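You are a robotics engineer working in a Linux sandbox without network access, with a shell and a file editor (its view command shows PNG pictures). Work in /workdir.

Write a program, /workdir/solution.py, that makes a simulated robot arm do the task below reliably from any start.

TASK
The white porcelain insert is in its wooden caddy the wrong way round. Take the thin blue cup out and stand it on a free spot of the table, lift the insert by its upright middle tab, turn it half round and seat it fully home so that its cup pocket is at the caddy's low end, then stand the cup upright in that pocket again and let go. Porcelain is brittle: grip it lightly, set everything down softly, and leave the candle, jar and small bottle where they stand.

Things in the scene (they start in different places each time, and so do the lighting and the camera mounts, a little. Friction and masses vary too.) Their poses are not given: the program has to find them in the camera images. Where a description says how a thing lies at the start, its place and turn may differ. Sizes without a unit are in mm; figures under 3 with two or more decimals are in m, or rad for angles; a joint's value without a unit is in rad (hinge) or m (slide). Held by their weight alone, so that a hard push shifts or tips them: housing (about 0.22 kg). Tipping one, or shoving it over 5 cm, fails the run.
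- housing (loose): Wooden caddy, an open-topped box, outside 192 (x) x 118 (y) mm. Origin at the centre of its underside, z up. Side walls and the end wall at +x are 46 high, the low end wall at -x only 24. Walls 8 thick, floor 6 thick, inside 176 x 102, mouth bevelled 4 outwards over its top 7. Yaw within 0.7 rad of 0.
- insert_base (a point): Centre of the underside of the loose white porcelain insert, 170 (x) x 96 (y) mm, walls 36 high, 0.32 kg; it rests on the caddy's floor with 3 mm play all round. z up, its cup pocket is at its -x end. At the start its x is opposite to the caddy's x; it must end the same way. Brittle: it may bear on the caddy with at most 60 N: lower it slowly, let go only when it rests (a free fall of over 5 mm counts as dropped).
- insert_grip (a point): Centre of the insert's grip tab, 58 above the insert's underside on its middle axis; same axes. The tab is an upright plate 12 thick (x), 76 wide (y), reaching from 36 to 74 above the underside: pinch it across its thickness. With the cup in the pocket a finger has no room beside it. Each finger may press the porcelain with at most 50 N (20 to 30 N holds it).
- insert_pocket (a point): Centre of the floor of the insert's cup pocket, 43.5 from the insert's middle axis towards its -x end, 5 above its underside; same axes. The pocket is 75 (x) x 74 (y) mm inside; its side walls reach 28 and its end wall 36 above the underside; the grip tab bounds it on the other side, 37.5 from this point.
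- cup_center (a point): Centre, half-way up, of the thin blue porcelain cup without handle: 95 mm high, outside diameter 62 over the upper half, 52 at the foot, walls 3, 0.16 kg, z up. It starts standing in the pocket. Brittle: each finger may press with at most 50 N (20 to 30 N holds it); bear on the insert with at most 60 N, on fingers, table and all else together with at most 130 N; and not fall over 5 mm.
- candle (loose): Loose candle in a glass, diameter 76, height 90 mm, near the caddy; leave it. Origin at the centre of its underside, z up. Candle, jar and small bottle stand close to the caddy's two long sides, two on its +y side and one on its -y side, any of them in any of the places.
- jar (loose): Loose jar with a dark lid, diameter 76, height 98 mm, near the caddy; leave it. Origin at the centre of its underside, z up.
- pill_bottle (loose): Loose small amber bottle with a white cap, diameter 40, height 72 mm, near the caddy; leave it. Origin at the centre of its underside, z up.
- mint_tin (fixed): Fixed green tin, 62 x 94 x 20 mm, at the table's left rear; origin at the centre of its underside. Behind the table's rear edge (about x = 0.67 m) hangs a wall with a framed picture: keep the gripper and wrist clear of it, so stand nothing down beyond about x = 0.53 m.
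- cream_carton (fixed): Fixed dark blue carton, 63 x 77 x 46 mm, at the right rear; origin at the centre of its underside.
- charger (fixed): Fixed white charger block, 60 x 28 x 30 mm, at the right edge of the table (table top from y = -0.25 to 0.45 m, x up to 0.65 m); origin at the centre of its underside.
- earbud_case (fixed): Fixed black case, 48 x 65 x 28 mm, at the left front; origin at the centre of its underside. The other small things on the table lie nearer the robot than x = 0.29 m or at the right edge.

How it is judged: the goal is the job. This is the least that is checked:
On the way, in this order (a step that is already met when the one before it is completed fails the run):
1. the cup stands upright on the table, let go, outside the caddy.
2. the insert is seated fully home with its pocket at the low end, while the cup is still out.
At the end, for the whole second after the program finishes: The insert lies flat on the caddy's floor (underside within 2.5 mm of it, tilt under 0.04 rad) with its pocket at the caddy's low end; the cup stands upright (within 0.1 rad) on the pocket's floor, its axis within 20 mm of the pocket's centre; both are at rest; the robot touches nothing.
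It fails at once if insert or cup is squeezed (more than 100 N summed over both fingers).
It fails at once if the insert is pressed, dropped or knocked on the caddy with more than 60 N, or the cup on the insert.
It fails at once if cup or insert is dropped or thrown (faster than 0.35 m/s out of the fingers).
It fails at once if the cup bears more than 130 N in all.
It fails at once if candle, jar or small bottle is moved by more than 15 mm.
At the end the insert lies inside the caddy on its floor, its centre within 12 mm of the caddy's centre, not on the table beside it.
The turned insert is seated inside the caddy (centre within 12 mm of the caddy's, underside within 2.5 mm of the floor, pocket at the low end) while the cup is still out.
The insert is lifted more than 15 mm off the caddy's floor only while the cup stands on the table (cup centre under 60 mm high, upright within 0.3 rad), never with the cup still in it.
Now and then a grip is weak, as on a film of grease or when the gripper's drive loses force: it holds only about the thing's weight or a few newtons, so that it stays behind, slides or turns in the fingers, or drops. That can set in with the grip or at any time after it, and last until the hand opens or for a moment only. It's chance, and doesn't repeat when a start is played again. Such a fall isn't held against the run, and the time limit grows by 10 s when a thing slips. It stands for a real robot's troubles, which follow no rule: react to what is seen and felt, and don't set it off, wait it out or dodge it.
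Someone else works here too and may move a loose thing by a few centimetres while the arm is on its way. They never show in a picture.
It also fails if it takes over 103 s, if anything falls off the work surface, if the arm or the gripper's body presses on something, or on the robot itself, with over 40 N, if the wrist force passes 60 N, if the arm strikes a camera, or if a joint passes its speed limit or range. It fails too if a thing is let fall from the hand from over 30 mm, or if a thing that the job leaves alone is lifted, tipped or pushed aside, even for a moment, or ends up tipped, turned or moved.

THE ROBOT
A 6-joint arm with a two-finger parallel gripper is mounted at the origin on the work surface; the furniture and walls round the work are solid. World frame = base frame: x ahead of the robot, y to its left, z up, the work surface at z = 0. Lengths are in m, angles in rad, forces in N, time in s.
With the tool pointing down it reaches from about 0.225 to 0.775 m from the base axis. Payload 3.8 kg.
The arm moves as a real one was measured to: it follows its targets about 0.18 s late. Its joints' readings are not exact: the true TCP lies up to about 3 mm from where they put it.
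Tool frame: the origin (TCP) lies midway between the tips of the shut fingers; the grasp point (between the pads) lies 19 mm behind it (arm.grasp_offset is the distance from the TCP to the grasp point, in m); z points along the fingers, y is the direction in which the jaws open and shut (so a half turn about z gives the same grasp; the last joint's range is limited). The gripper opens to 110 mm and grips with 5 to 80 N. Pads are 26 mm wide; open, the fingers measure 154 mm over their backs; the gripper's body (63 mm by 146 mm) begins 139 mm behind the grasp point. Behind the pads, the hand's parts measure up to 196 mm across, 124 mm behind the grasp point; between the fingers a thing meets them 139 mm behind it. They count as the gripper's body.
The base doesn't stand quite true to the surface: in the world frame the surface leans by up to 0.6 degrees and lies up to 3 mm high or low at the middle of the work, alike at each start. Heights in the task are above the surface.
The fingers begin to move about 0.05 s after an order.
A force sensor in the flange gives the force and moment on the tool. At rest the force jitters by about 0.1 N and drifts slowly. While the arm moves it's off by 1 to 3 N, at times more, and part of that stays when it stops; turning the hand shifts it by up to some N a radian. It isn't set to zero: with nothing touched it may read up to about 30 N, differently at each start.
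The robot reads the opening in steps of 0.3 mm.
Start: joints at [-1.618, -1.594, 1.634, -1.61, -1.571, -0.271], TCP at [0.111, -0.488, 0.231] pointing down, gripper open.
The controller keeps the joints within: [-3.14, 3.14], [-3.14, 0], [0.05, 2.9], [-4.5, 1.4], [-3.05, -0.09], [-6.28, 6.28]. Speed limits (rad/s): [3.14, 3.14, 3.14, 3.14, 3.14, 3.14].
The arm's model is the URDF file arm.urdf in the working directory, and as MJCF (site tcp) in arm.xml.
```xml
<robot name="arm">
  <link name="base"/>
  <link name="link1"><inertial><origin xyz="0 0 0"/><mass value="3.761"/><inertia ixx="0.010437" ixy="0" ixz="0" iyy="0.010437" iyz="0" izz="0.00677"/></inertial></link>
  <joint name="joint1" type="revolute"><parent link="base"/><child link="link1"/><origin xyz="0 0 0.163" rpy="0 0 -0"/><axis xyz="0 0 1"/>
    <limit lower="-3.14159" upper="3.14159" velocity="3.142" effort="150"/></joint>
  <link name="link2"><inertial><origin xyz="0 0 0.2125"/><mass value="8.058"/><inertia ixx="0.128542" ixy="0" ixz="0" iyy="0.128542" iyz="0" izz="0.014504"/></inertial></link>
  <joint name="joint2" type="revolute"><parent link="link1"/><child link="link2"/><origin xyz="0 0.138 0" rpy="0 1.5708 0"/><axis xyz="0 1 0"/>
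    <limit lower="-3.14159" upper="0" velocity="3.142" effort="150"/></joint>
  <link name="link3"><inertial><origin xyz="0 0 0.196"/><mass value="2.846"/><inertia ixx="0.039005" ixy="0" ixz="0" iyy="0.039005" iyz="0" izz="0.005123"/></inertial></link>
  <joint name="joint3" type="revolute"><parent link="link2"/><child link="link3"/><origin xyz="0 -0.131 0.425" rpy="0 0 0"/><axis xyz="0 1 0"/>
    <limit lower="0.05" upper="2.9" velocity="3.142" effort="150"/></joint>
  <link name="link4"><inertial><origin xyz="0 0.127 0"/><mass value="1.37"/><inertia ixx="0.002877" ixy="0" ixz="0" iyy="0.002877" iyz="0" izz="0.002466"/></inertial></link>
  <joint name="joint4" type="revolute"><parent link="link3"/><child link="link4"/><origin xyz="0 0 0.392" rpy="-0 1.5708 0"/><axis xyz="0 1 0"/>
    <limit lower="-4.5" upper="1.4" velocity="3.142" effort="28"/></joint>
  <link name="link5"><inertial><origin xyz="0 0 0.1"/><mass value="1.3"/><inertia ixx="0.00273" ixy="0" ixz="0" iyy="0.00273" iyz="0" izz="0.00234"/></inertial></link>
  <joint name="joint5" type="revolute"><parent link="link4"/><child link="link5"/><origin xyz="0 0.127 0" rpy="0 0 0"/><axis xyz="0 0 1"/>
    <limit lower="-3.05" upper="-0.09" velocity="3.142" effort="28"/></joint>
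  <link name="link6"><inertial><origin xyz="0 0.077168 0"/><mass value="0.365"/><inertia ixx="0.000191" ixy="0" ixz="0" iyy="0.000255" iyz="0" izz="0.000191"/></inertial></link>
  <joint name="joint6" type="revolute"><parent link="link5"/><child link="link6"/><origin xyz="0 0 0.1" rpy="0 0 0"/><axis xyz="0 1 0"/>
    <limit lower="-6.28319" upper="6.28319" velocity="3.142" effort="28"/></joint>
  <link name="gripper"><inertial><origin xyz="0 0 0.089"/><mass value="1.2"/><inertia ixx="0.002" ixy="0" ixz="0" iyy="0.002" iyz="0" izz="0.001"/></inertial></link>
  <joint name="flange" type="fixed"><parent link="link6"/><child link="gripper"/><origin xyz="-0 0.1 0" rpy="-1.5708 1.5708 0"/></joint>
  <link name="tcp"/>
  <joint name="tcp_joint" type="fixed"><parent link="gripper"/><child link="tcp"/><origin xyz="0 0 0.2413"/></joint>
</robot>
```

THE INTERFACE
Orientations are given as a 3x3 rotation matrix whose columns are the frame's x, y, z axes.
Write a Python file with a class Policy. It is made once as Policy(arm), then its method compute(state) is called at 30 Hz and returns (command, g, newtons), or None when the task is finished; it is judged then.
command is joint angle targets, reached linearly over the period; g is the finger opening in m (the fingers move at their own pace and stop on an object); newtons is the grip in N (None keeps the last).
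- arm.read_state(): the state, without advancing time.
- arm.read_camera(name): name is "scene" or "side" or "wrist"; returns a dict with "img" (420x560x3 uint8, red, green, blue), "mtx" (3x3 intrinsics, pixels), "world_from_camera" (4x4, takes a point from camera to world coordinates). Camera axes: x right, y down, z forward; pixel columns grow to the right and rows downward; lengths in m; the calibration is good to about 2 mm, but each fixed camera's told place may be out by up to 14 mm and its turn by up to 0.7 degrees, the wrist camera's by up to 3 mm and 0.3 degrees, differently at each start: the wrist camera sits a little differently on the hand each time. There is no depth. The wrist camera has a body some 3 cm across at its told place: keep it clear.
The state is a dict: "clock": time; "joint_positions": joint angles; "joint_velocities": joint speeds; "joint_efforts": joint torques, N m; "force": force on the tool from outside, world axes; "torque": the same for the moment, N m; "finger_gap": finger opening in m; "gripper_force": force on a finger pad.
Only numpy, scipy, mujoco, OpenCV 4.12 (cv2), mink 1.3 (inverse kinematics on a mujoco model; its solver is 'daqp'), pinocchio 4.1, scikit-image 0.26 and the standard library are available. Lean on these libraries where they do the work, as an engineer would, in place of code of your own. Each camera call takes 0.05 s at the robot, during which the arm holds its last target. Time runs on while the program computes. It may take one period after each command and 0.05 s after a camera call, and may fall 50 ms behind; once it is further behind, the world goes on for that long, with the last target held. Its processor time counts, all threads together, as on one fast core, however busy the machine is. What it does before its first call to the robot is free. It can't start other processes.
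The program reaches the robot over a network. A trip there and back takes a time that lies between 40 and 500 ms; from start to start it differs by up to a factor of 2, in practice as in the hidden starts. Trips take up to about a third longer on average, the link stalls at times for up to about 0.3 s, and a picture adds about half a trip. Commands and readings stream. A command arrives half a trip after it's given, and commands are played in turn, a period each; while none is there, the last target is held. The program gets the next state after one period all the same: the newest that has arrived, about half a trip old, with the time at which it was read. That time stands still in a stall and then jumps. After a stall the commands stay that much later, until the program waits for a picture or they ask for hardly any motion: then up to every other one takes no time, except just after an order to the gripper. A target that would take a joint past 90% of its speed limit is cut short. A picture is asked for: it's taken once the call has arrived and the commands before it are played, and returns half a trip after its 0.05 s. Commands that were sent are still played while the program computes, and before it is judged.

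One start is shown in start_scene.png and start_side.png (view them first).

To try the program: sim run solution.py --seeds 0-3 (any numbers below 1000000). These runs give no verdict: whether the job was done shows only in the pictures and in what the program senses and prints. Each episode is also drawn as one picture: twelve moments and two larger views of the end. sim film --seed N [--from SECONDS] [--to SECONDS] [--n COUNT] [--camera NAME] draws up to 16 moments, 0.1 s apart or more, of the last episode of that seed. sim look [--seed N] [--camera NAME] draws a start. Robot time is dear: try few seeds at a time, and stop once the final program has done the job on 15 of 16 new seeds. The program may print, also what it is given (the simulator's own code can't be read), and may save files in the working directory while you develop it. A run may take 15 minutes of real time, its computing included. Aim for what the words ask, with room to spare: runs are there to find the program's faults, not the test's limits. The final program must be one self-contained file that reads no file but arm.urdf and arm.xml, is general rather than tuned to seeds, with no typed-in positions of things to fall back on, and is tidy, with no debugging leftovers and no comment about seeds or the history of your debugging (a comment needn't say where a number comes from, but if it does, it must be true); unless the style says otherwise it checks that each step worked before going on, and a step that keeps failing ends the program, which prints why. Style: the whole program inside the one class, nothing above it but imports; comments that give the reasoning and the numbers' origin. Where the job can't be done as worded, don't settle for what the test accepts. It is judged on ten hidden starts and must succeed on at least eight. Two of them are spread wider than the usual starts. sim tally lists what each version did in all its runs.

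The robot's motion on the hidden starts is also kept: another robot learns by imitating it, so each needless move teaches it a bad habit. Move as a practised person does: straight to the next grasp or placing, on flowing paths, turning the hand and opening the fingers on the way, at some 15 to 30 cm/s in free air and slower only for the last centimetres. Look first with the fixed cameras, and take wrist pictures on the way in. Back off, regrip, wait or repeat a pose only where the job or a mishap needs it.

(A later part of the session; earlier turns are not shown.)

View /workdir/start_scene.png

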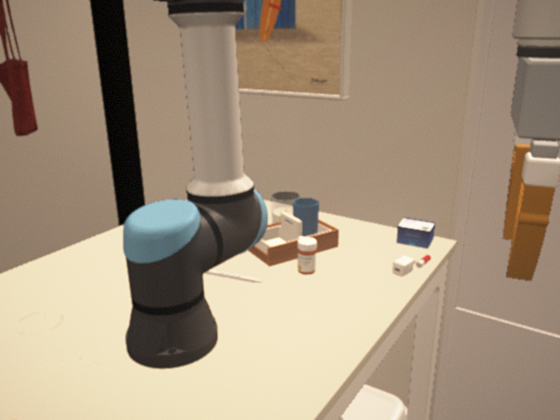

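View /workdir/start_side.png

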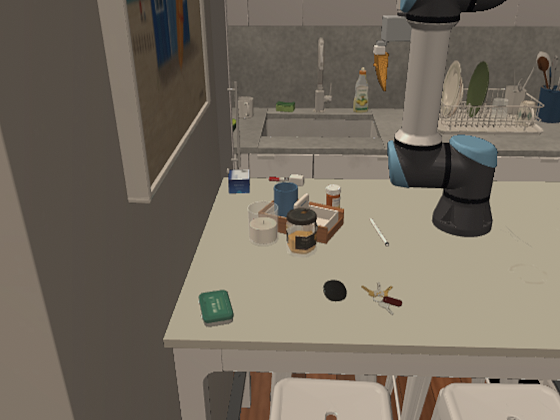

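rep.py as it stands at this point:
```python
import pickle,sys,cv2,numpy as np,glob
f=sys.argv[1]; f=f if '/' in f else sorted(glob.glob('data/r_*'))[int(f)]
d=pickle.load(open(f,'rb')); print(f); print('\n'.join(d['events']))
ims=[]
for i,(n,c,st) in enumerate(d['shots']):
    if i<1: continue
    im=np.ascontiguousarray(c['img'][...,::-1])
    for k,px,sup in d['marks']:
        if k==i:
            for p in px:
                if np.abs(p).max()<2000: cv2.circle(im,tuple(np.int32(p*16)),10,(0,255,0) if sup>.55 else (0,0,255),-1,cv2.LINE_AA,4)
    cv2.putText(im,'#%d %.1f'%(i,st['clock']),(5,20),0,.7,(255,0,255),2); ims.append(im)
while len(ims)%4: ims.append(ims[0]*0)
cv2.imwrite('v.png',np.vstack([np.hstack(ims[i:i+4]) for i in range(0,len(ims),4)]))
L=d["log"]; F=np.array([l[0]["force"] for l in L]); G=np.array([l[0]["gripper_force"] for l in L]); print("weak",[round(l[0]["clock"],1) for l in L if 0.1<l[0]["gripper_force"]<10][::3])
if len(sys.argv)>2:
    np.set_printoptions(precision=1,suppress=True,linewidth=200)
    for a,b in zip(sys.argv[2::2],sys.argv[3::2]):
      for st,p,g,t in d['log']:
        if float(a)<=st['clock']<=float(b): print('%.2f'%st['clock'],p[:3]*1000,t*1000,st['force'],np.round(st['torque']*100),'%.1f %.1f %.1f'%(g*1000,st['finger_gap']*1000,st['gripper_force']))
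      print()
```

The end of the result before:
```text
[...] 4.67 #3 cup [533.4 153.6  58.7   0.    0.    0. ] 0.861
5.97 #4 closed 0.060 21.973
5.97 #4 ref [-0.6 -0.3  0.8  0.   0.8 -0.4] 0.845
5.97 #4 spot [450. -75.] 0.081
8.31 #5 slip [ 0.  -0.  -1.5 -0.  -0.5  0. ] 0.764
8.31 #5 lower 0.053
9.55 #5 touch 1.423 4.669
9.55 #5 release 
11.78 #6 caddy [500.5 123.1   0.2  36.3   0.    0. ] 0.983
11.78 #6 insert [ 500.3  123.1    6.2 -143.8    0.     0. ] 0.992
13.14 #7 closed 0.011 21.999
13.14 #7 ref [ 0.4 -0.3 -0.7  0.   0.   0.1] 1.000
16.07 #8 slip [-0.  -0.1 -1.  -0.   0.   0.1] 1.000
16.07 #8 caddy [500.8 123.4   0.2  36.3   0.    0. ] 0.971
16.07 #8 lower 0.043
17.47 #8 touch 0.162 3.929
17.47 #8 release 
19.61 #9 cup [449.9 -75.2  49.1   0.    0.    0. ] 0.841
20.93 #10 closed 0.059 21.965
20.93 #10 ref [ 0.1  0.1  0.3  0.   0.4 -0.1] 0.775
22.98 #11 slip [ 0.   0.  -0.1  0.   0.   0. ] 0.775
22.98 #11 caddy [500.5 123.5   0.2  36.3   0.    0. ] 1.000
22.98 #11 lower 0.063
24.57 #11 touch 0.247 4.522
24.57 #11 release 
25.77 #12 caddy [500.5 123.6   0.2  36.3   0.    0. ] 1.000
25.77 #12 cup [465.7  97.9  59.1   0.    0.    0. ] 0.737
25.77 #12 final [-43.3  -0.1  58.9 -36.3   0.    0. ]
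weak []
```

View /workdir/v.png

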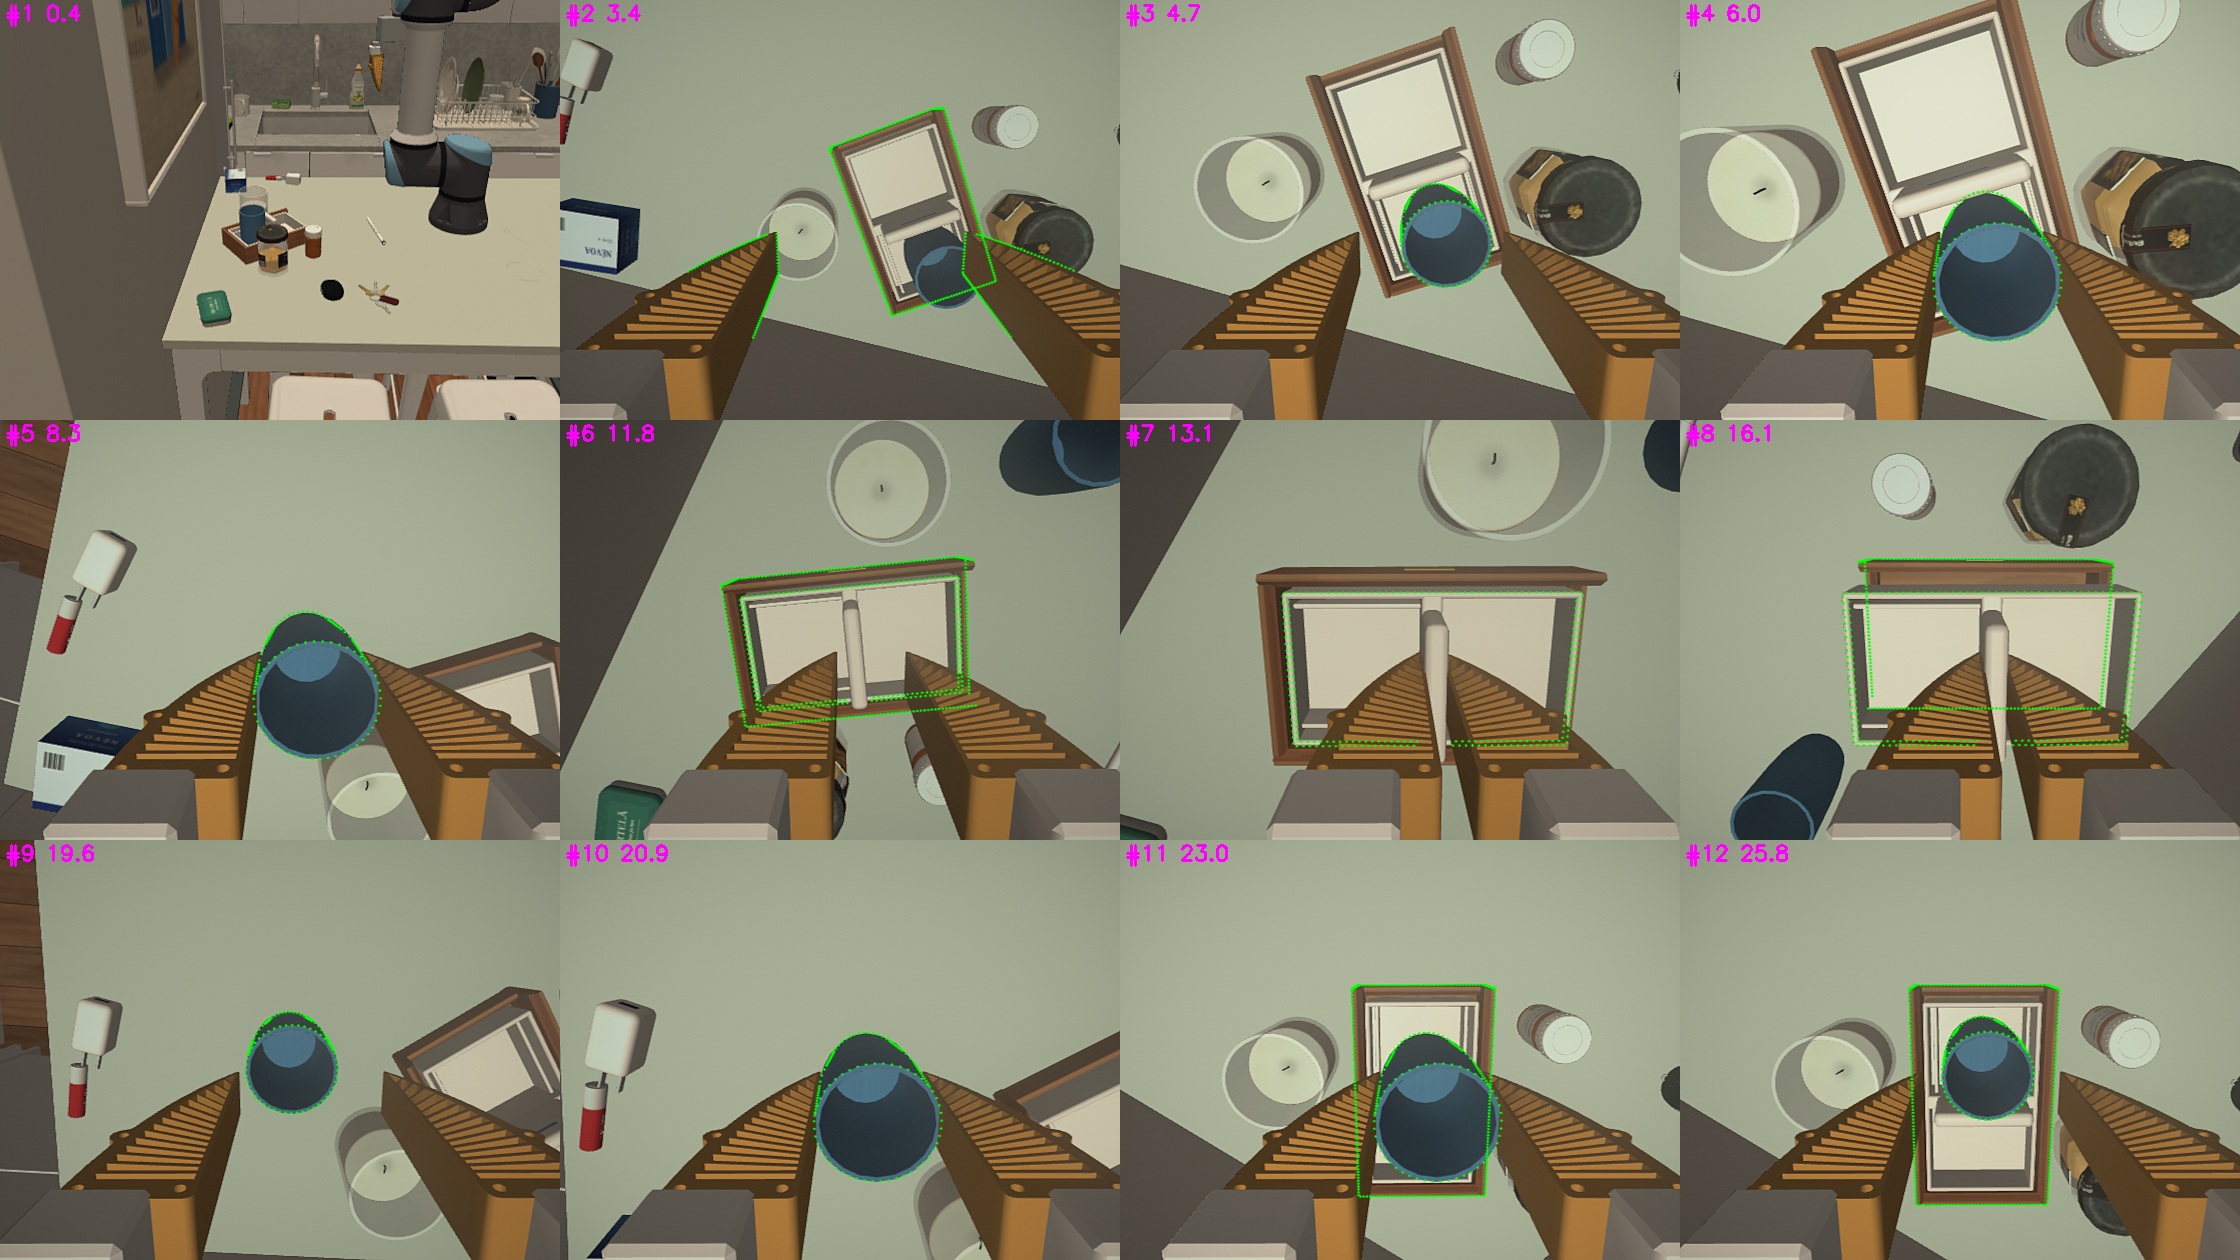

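```bash
cd /workdir; python rep.py -2 8.1 9.4 23.1 23.9| tail -n +27;  python rep.py -3 6 6.7 17.1 17.9 | tail -n +27
```

```text
22.27 #11 lower 0.063
23.56 #11 touch 2.486 5.632
23.56 #11 release 
24.80 #12 caddy [484.6  87.9   0.2 -32.4   0.    0. ] 1.000
24.80 #12 cup [448.1 111.1  61.6   0.    0.    0. ] 0.921
24.80 #12 final [-43.2   0.1  61.4  32.4   0.    0. ]
weak [9.2]
8.12 [355.   14.9  95.1] [354.9  15.  100.3] [-4.5 -1.6 -7.6] [ 8. -7. -6.] 0.0 60.0 22.0
8.15 [355.   14.9  92.8] [354.9  15.   99.3] [-4.3 -2.1 -7.7] [ 9. -8. -6.] 0.0 60.0 22.0
8.18 [355.   14.9  89.7] [354.9  15.   98.6] [-4.6 -2.5 -7.6] [ 8. -8. -6.] 0.0 60.0 22.0
8.22 [355.   14.9  85.6] [354.9  15.   98. ] [-4.9 -2.2 -7.8] [ 9. -7. -5.] 0.0 60.0 22.0
8.25 [355.   14.9  81. ] [354.9  15.   97.7] [-4.8 -1.6 -7.6] [10. -9. -6.] 0.0 60.4 12.0
8.29 [355.   14.9  76.9] [354.9  15.   97.3] [-4.7 -1.5 -7.6] [ 8. -7. -6.] 0.0 60.4 12.0
8.32 [355.   14.9  72.9] [354.9  15.   97.2] [-4.6 -1.8 -7.4] [ 9. -7. -6.] 0.0 60.4 12.0
8.35 [355.   14.9  69.2] [354.9  15.   96.8] [-4.5 -1.7 -6.7] [ 8. -7. -6.] 0.0 60.4 12.0
8.39 [355.   14.9  66.3] [355.   14.9  95.9] [-4.2 -1.9 -7. ] [ 8. -8. -6.] 0.0 60.4 12.0
8.42 [355.   14.9  64. ] [355.   14.9  94.9] [-4.4 -2.1 -6.7] [ 9. -6. -5.] 0.0 60.4 12.0
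8.45 [355.   14.9  62.2] [355.1  14.9  93.3] [-3.9 -2.4 -6.6] [10. -7. -5.] 0.0 60.4 12.0
8.47 [355.   14.9  60.8] [355.1  14.9  91.7] [-3.8 -2.5 -6. ] [ 8. -8. -5.] 0.0 60.4 12.0
8.53 [355.   14.9  59.5] [355.2  14.9  87.5] [-3.9 -1.8 -6.3] [ 20. -12.  -8.] 0.0 60.0 12.0
8.55 [355.   14.9  58.2] [355.2  14.9  85.1] [-4.4 -1.9 -8.3] [-4. -3. -6.] 0.0 60.0 12.0
8.59 [355.   14.9  56.8] [355.1  14.9  80.8] [-3.9 -2.1 -8.5] [ 8. -8. -5.] 0.0 60.0 12.0
8.62 [355.   14.9  55.7] [355.1  14.9  78.2] [-5.  -2.4 -8.4] [  8. -10.  -6.] 0.0 60.0 12.0
8.66 [355.   14.9  55.2] [355.   14.9  74.1] [-4.2 -1.7 -8.3] [ 8. -7. -5.] 0.0 60.0 12.0
8.68 [355.   14.9  54.8] [355.   14.9  71.8] [-4.2 -1.7 -8. ] [ 9. -8. -5.] 0.0 60.0 12.0
8.72 [355.   14.9  54.6] [354.9  15.   69.1] [-4.3 -2.  -8.6] [ 9. -7. -5.] 0.0 60.0 12.0
8.76 [355.   14.9  54.4] [354.9  15.   66.2] [-4.3 -1.8 -8.3] [ 9. -8. -5.] 0.0 60.0 12.0
8.78 [355.   14.9  54.2] [354.9  15.   64.7] [-4.6 -2.1 -8. ] [ 8. -7. -6.] 0.0 60.0 12.0
8.82 [355.   14.9  54.1] [354.9  15.   62.3] [-4.5 -2.2 -7.7] [ 8. -8. -5.] 0.0 60.0 12.0
8.84 [355.   14.9  53.9] [354.9  15.   61.5] [-4.9 -2.1 -7. ] [ 8. -8. -5.] 0.0 60.0 12.0
8.88 [355.   14.9  53.8] [354.9  15.   59.6] [-4.7 -1.9 -8. ] [ 8. -8. -5.] 0.0 60.0 12.0
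8.91 [355.   14.9  53.6] [354.9  15.   58.6] [-4.7 -1.8 -7.8] [ 8. -7. -6.] 0.0 60.0 12.0
8.95 [355.   14.9  53.5] [354.9  15.   57.4] [-4.7 -1.8 -8.1] [  8. -10.  -6.] 0.0 60.0 12.0
8.99 [355.   14.9  53.3] [354.8  15.   56.3] [-6.  -1.1 -3.9] [30. 12. -6.] 0.0 60.0 12.0
9.02 [355.   14.9  56. ] [355.  15.  56.] [-6.1  0.4  3.9] [82. 32. -7.] 84.0 60.0 11.9
9.05 [355.   14.9  56. ] [355.3  15.   55.8] [-7.7  1.3  9.8] [114.  97.  -6.] 84.0 60.0 11.9
9.08 [355.   14.9  56. ] [355.5  15.   55.6] [-9.3  2.4 14.3] [133. 148.  -7.] 84.0 60.0 11.9
9.12 [355.   14.9  56. ] [355.6  15.   55.4] [-9.8  2.9 16. ] [153. 159.  -6.] 84.0 60.0 11.9
9.16 [355.   14.9  56. ] [355.7  15.   55.2] [-9.3  2.4 16.3] [157. 148.  -6.] 84.0 60.0 11.8
9.18 [355.   14.9  56. ] [355.8  15.   55.1] [-9.9  3.  17.7] [172. 164.  -3.] 84.0 60.0 11.8
9.22 [355.   14.9  56. ] [355.8  15.   55. ] [-6.2  0.8  7.1] [96. 55. -4.] 84.0 60.4 6.0
9.26 [355.   14.9  56.4] [355.3  15.   54.6] [-4.6 -1.7 -6.4] [ 9. -4. -5.] 84.0 69.2 0.0
9.29 [355.   14.9  57.8] [355.1  15.   54.7] [-4.6 -2.1 -6. ] [ 9. -5. -5.] 84.0 76.5 0.0
9.32 [355.   14.9  60.1] [355.   14.9  54.9] [-4.9 -2.  -5.7] [10. -6. -5.] 84.0 79.6 0.0
9.35 [355.   14.9  63.2] [355.   15.   55.1] [-4.3 -1.7 -5.6] [ 9. -8. -5.] 84.0 81.8 0.0
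9.38 [355.   14.9  67.2] [355.   14.9  55.4] [-5.  -2.1 -5.4] [ 9. -9. -6.] 84.0 82.8 0.0

23.11 [447.5 111.3  66.1] [447.6 111.3  90.4] [-5.3 -2.  -7.8] [  7. -12.  -5.] 0.0 59.1 12.0
23.15 [447.5 111.3  65.6] [447.5 111.3  85.9] [-5.3 -1.6 -7.3] [  7. -11.  -5.] 0.0 59.1 12.0
23.18 [447.5 111.3  65.2] [447.4 111.3  82.6] [-4.2 -1.2 -7.7] [  7. -10.  -5.] 0.0 59.1 12.0
23.22 [447.5 111.3  65. ] [447.4 111.3  79.8] [-4.4 -0.9 -7.9] [  7. -10.  -5.] 0.0 59.1 12.0
23.25 [447.5 111.3  64.8] [447.4 111.3  77.3] [-4.7 -1.1 -7.9] [  7. -10.  -5.] 0.0 59.1 12.0
23.29 [447.5 111.3  64.7] [447.4 111.3  74.7] [-5.4 -1.3 -7.3] [  7. -10.  -5.] 0.0 59.1 12.0
23.32 [447.5 111.3  64.5] [447.4 111.3  72.8] [-4.9 -1.1 -7.9] [  7. -11.  -5.] 0.0 59.1 12.0
23.35 [447.5 111.3  64.4] [447.3 111.3  71.5] [-4.7 -1.1 -7.3] [  6. -11.  -5.] 0.0 59.1 12.0
23.39 [447.5 111.3  64.2] [447.4 111.3  69.7] [-4.8 -0.7 -7.9] [  6. -11.  -4.] 0.0 59.1 12.0
23.42 [447.5 111.3  64.1] [447.4 111.3  68.8] [-5.  -1.  -7.7] [  7. -11.  -5.] 0.0 59.1 12.0
23.46 [447.5 111.3  63.9] [447.3 111.3  67.5] [-5.  -1.3 -7.4] [  7. -10.  -5.] 0.0 59.1 12.0
23.48 [447.5 111.3  63.8] [447.3 111.3  66.9] [-5.  -1.3 -7.6] [  7. -10.  -5.] 0.0 59.1 12.0
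23.51 [447.5 111.3  63.6] [447.3 111.3  66.4] [-5.2 -1.3 -7.3] [  7. -10.  -5.] 0.0 59.1 12.0
23.56 [447.5 111.3  65.8] [447.6 111.3  65.8] [-6.5 -0.6  3. ] [21. 60. -7.] 80.0 59.1 12.0
23.59 [447.5 111.3  65.8] [447.7 111.3  65.7] [-7.8 -0.4  7.8] [ 12. 107.  -8.] 80.0 59.1 11.9
23.62 [447.5 111.3  65.8] [447.9 111.3  65.6] [-8.8 -0.5 10.1] [  8. 129.  -8.] 80.0 59.1 11.9
23.66 [447.5 111.3  65.8] [448.  111.3  65.5] [-9.8 -0.7 12.5] [  7. 149.  -8.] 80.0 59.1 11.9
23.68 [447.5 111.3  65.8] [448.1 111.3  65.5] [-9.6 -0.2 14.1] [  5. 158.  -8.] 80.0 59.1 11.9
23.72 [447.5 111.3  65.8] [448.2 111.3  65.4] [-11.   -0.8  16.4] [  4. 186.  -8.] 80.0 59.1 11.9
23.75 [447.5 111.3  65.8] [448.2 111.3  65.3] [-11.   -0.8  17.9] [  6. 202.  -7.] 80.0 59.1 11.9
23.78 [447.5 111.3  65.8] [448.  111.3  65.1] [-5.1 -1.4 -5.8] [ 4. -8. -5.] 80.0 63.8 0.0
23.82 [447.5 111.3  66.3] [447.6 111.3  64.8] [-5.2 -1.4 -5.7] [ 6. -7. -5.] 80.0 73.0 0.0
23.84 [447.5 111.3  67.7] [447.5 111.3  64.9] [-5.1 -1.4 -5.3] [ 7. -9. -5.] 80.0 75.2 0.0
23.88 [447.5 111.3  69.9] [447.5 111.3  65.1] [-4.7 -1.3 -5. ] [  8. -10.  -5.] 80.0 78.1 0.0

23.05 #11 lower 0.063
24.72 #11 touch 0.090 4.656
24.72 #11 release 
26.01 #12 caddy [527.5   2.8  -0.2   6.9   0.    0. ] 1.000
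26.01 #12 cup [484.9  -2.6  58.7   0.    0.    0. ] 0.807
26.01 #12 final [-42.9  -0.3  58.9  -6.9   0.    0. ]
weak [6.1, 6.2, 6.3, 6.3, 17.7]
6.03 [568.9  11.7  66.4] [569.   11.7  62.4] [ 1.7 -3.4  0.3] [-5. -4. -0.] 0.0 58.8 11.9
6.06 [568.9  11.7  69.5] [568.9  11.7  62.4] [ 1.4 -3.   1. ] [ 6.  0. -3.] 0.0 59.4 5.0
6.08 [568.9  11.7  73.6] [568.9  11.8  62.4] [ 1.7 -3.2  0.8] [ 3. -2. -2.] 0.0 59.4 4.3
6.12 [568.9  11.7  78.5] [568.9  11.8  62.3] [ 1.7 -2.9  0.5] [ 3. -1. -3.] 0.0 59.4 3.7
6.16 [568.9  11.7  84.3] [568.9  11.8  62.3] [ 2.  -3.   0.4] [ 3. -2. -3.] 0.0 59.4 3.6
6.19 [568.9  11.7  91. ] [568.9  11.8  62.4] [ 2.2 -2.9  0.1] [ 1. -3. -3.] 0.0 59.4 3.6
6.22 [568.9  11.7  98.6] [568.8  11.8  62.5] [ 1.2 -3.2 -0.1] [ 1. -4. -2.] 0.0 59.4 3.6
6.26 [568.9  11.7 107.1] [568.8  11.8  63.1] [ 2.  -2.7 -0.6] [ 0. -5. -3.] 0.0 59.4 3.6
6.28 [568.9  11.7 116.3] [568.7  11.8  63.8] [ 2. -3. -1.] [-1. -5. -2.] 0.0 59.4 3.6
6.33 [568.9  11.7 125.6] [568.7  11.8  65.7] [ 1.3 -2.9 -1.5] [-0. -4. -2.] 0.0 59.7 3.6
6.35 [568.9  11.7 134.5] [568.6  11.8  67.4] [ 1.4 -2.2 -2. ] [ 1. -3. -2.] 0.0 59.7 3.6
6.38 [568.7  11.6 142.5] [568.7  11.8  70. ] [ 1.9 -2.9 -1.7] [ 1. -4. -2.] 0.0 59.7 3.6
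6.42 [568.2  10.9 150.1] [568.7  11.8  73.3] [ 2.  -2.8 -2.2] [-0. -4. -2.] 0.0 59.7 3.6
6.46 [566.9   9.6 157.6] [568.7  11.8  78.5] [ 2.1 -3.7 -3.4] [-8. -4. -3.] 0.0 58.5 22.0
6.48 [565.    7.5 164.7] [568.7  11.8  82.2] [ 1.4 -3.4 -2.9] [-4. -3. -2.] 0.0 58.5 22.0
6.52 [562.2   4.4 171.1] [568.7  11.8  88. ] [ 0.7 -3.7 -3.7] [-5. -2. -2.] 0.0 58.5 22.0
6.56 [558.5   0.4 176.5] [568.8  11.8  96.3] [ 1.5 -3.2 -2.9] [-5. -3. -3.] 0.0 58.5 22.0
6.58 [554.1  -4.3 180.7] [568.9  11.7 101.9] [ 1.3 -2.8 -2.2] [-4. -3. -3.] 0.0 58.5 22.0
6.62 [549.3  -9.5 183.6] [569.1  11.7 109.7] [ 2.  -2.8 -1.7] [-4. -5. -3.] 0.0 58.5 22.0
6.66 [544.3 -15.  185.4] [569.3  11.5 119.6] [ 1.9 -1.7 -2.6] [-2. -9. -3.] 0.0 58.5 22.0
6.68 [539.1 -20.6 186.3] [569.2  11.4 125.6] [ 1.5 -1.8 -2. ] [  2. -11.  -3.] 0.0 58.5 22.0

17.10 [527.5   2.4  43.5] [527.2   2.5  50.7] [-0.9 -2.7 -3.4] [-6. -2. -1.] 0.0 11.4 12.0
17.13 [527.5   2.4  43.3] [527.2   2.5  49.1] [-1.2 -2.7 -4. ] [-5. -2. -1.] 0.0 11.4 12.0
17.16 [527.5   2.4  43.2] [527.2   2.5  48.2] [-0.8 -2.7 -4. ] [-6. -3. -1.] 0.0 11.4 12.0
17.19 [527.5   2.4  43. ] [527.2   2.5  47. ] [-0.7 -2.6 -3.4] [-5. -1. -1.] 0.0 11.4 12.0
17.23 [527.5   2.4  42.9] [527.1   2.5  45.9] [-0.6 -3.2 -3.6] [-5. -2. -2.] 0.0 11.4 12.0
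17.27 [527.5   2.4  42.7] [527.1   2.5  45.3] [-0.8 -3.2 -4.2] [-5. -1. -1.] 0.0 11.4 12.0
17.30 [527.5   2.4  42.6] [527.1   2.5  44.8] [-1.  -3.1 -3.4] [-6. -1. -1.] 0.0 11.4 12.0
17.32 [527.5   2.4  42.4] [527.1   2.5  44.4] [-0.8 -3.4 -3.4] [-5. -1. -1.] 0.0 11.4 12.0
17.37 [527.5   2.4  42.3] [527.2   2.5  44. ] [-1.3 -3.1 -3.3] [-5. -1. -0.] 0.0 11.4 12.0
17.40 [527.5   2.4  42.1] [527.2   2.5  43.8] [-1.8 -2.7 -2.4] [-3.  4. -2.] 0.0 11.4 12.0
17.43 [527.5   2.4  42. ] [527.2   2.5  43.6] [-1.8 -2.7 -1. ] [-1.  7. -2.] 0.0 11.4 12.0
17.47 [527.5   2.4  41.8] [527.3   2.5  43.4] [-1.7 -2.3 -0. ] [ 1.  9. -1.] 0.0 11.4 12.0
17.50 [527.5   2.4  43.3] [527.4   2.5  43.3] [-1.7 -2.2  0.7] [ 3. 11. -2.] 40.0 11.4 12.0
17.53 [527.5   2.4  43.3] [527.4   2.4  43.2] [-1.7 -2.3  1.3] [ 4. 13. -2.] 40.0 11.4 12.0
17.56 [527.5   2.4  43.3] [527.4   2.5  43.1] [-1.4 -2.1  0.2] [11. -2. -2.] 40.0 11.4 12.0
17.60 [527.5   2.4  43.3] [527.5   2.4  42.9] [-1.5 -2.6  1.7] [-0. 19. -1.] 40.0 11.4 12.0
17.63 [527.5   2.4  43.3] [527.5   2.4  42.8] [-1.3 -3.2  1.6] [-3. 19. -1.] 40.0 11.4 12.0
17.65 [527.5   2.4  43.3] [527.5   2.4  42.7] [-1.3 -2.9  1.5] [-4. 19. -0.] 40.0 11.4 12.0
17.69 [527.5   2.4  43.3] [527.5   2.4  42.5] [-1.7 -3.1  1.8] [-5. 19. -0.] 40.0 11.4 12.0
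17.72 [527.5   2.4  43.3] [527.5   2.4  42.4] [-1.4 -2.7  0.7] [-6.  2. -1.] 40.0 12.0 2.2
17.77 [527.5   2.4  43.3] [527.5   2.4  42.5] [-0.9 -2.6  0.4] [-4.  2. -1.] 40.0 23.1 0.0
17.80 [527.5   2.4  43.8] [527.4   2.4  42.6] [-1.2 -2.7  0.7] [-5.  0. -1.] 40.0 31.6 0.0
17.83 [527.5   2.4  45.2] [527.5   2.4  42.8] [-1.2 -2.8  0.6] [-4. -1. -1.] 40.0 35.7 0.0
17.87 [527.5   2.4  47.4] [527.5   2.4  42.9] [-1.3 -2.8  0.3] [-4. -0. -1.] 40.0 37.9 0.0
17.89 [527.5   2.4  50.5] [527.5   2.4  43. ] [-1.1 -3.   0.5] [-4.  0. -1.] 40.0 38.9 0.0
```

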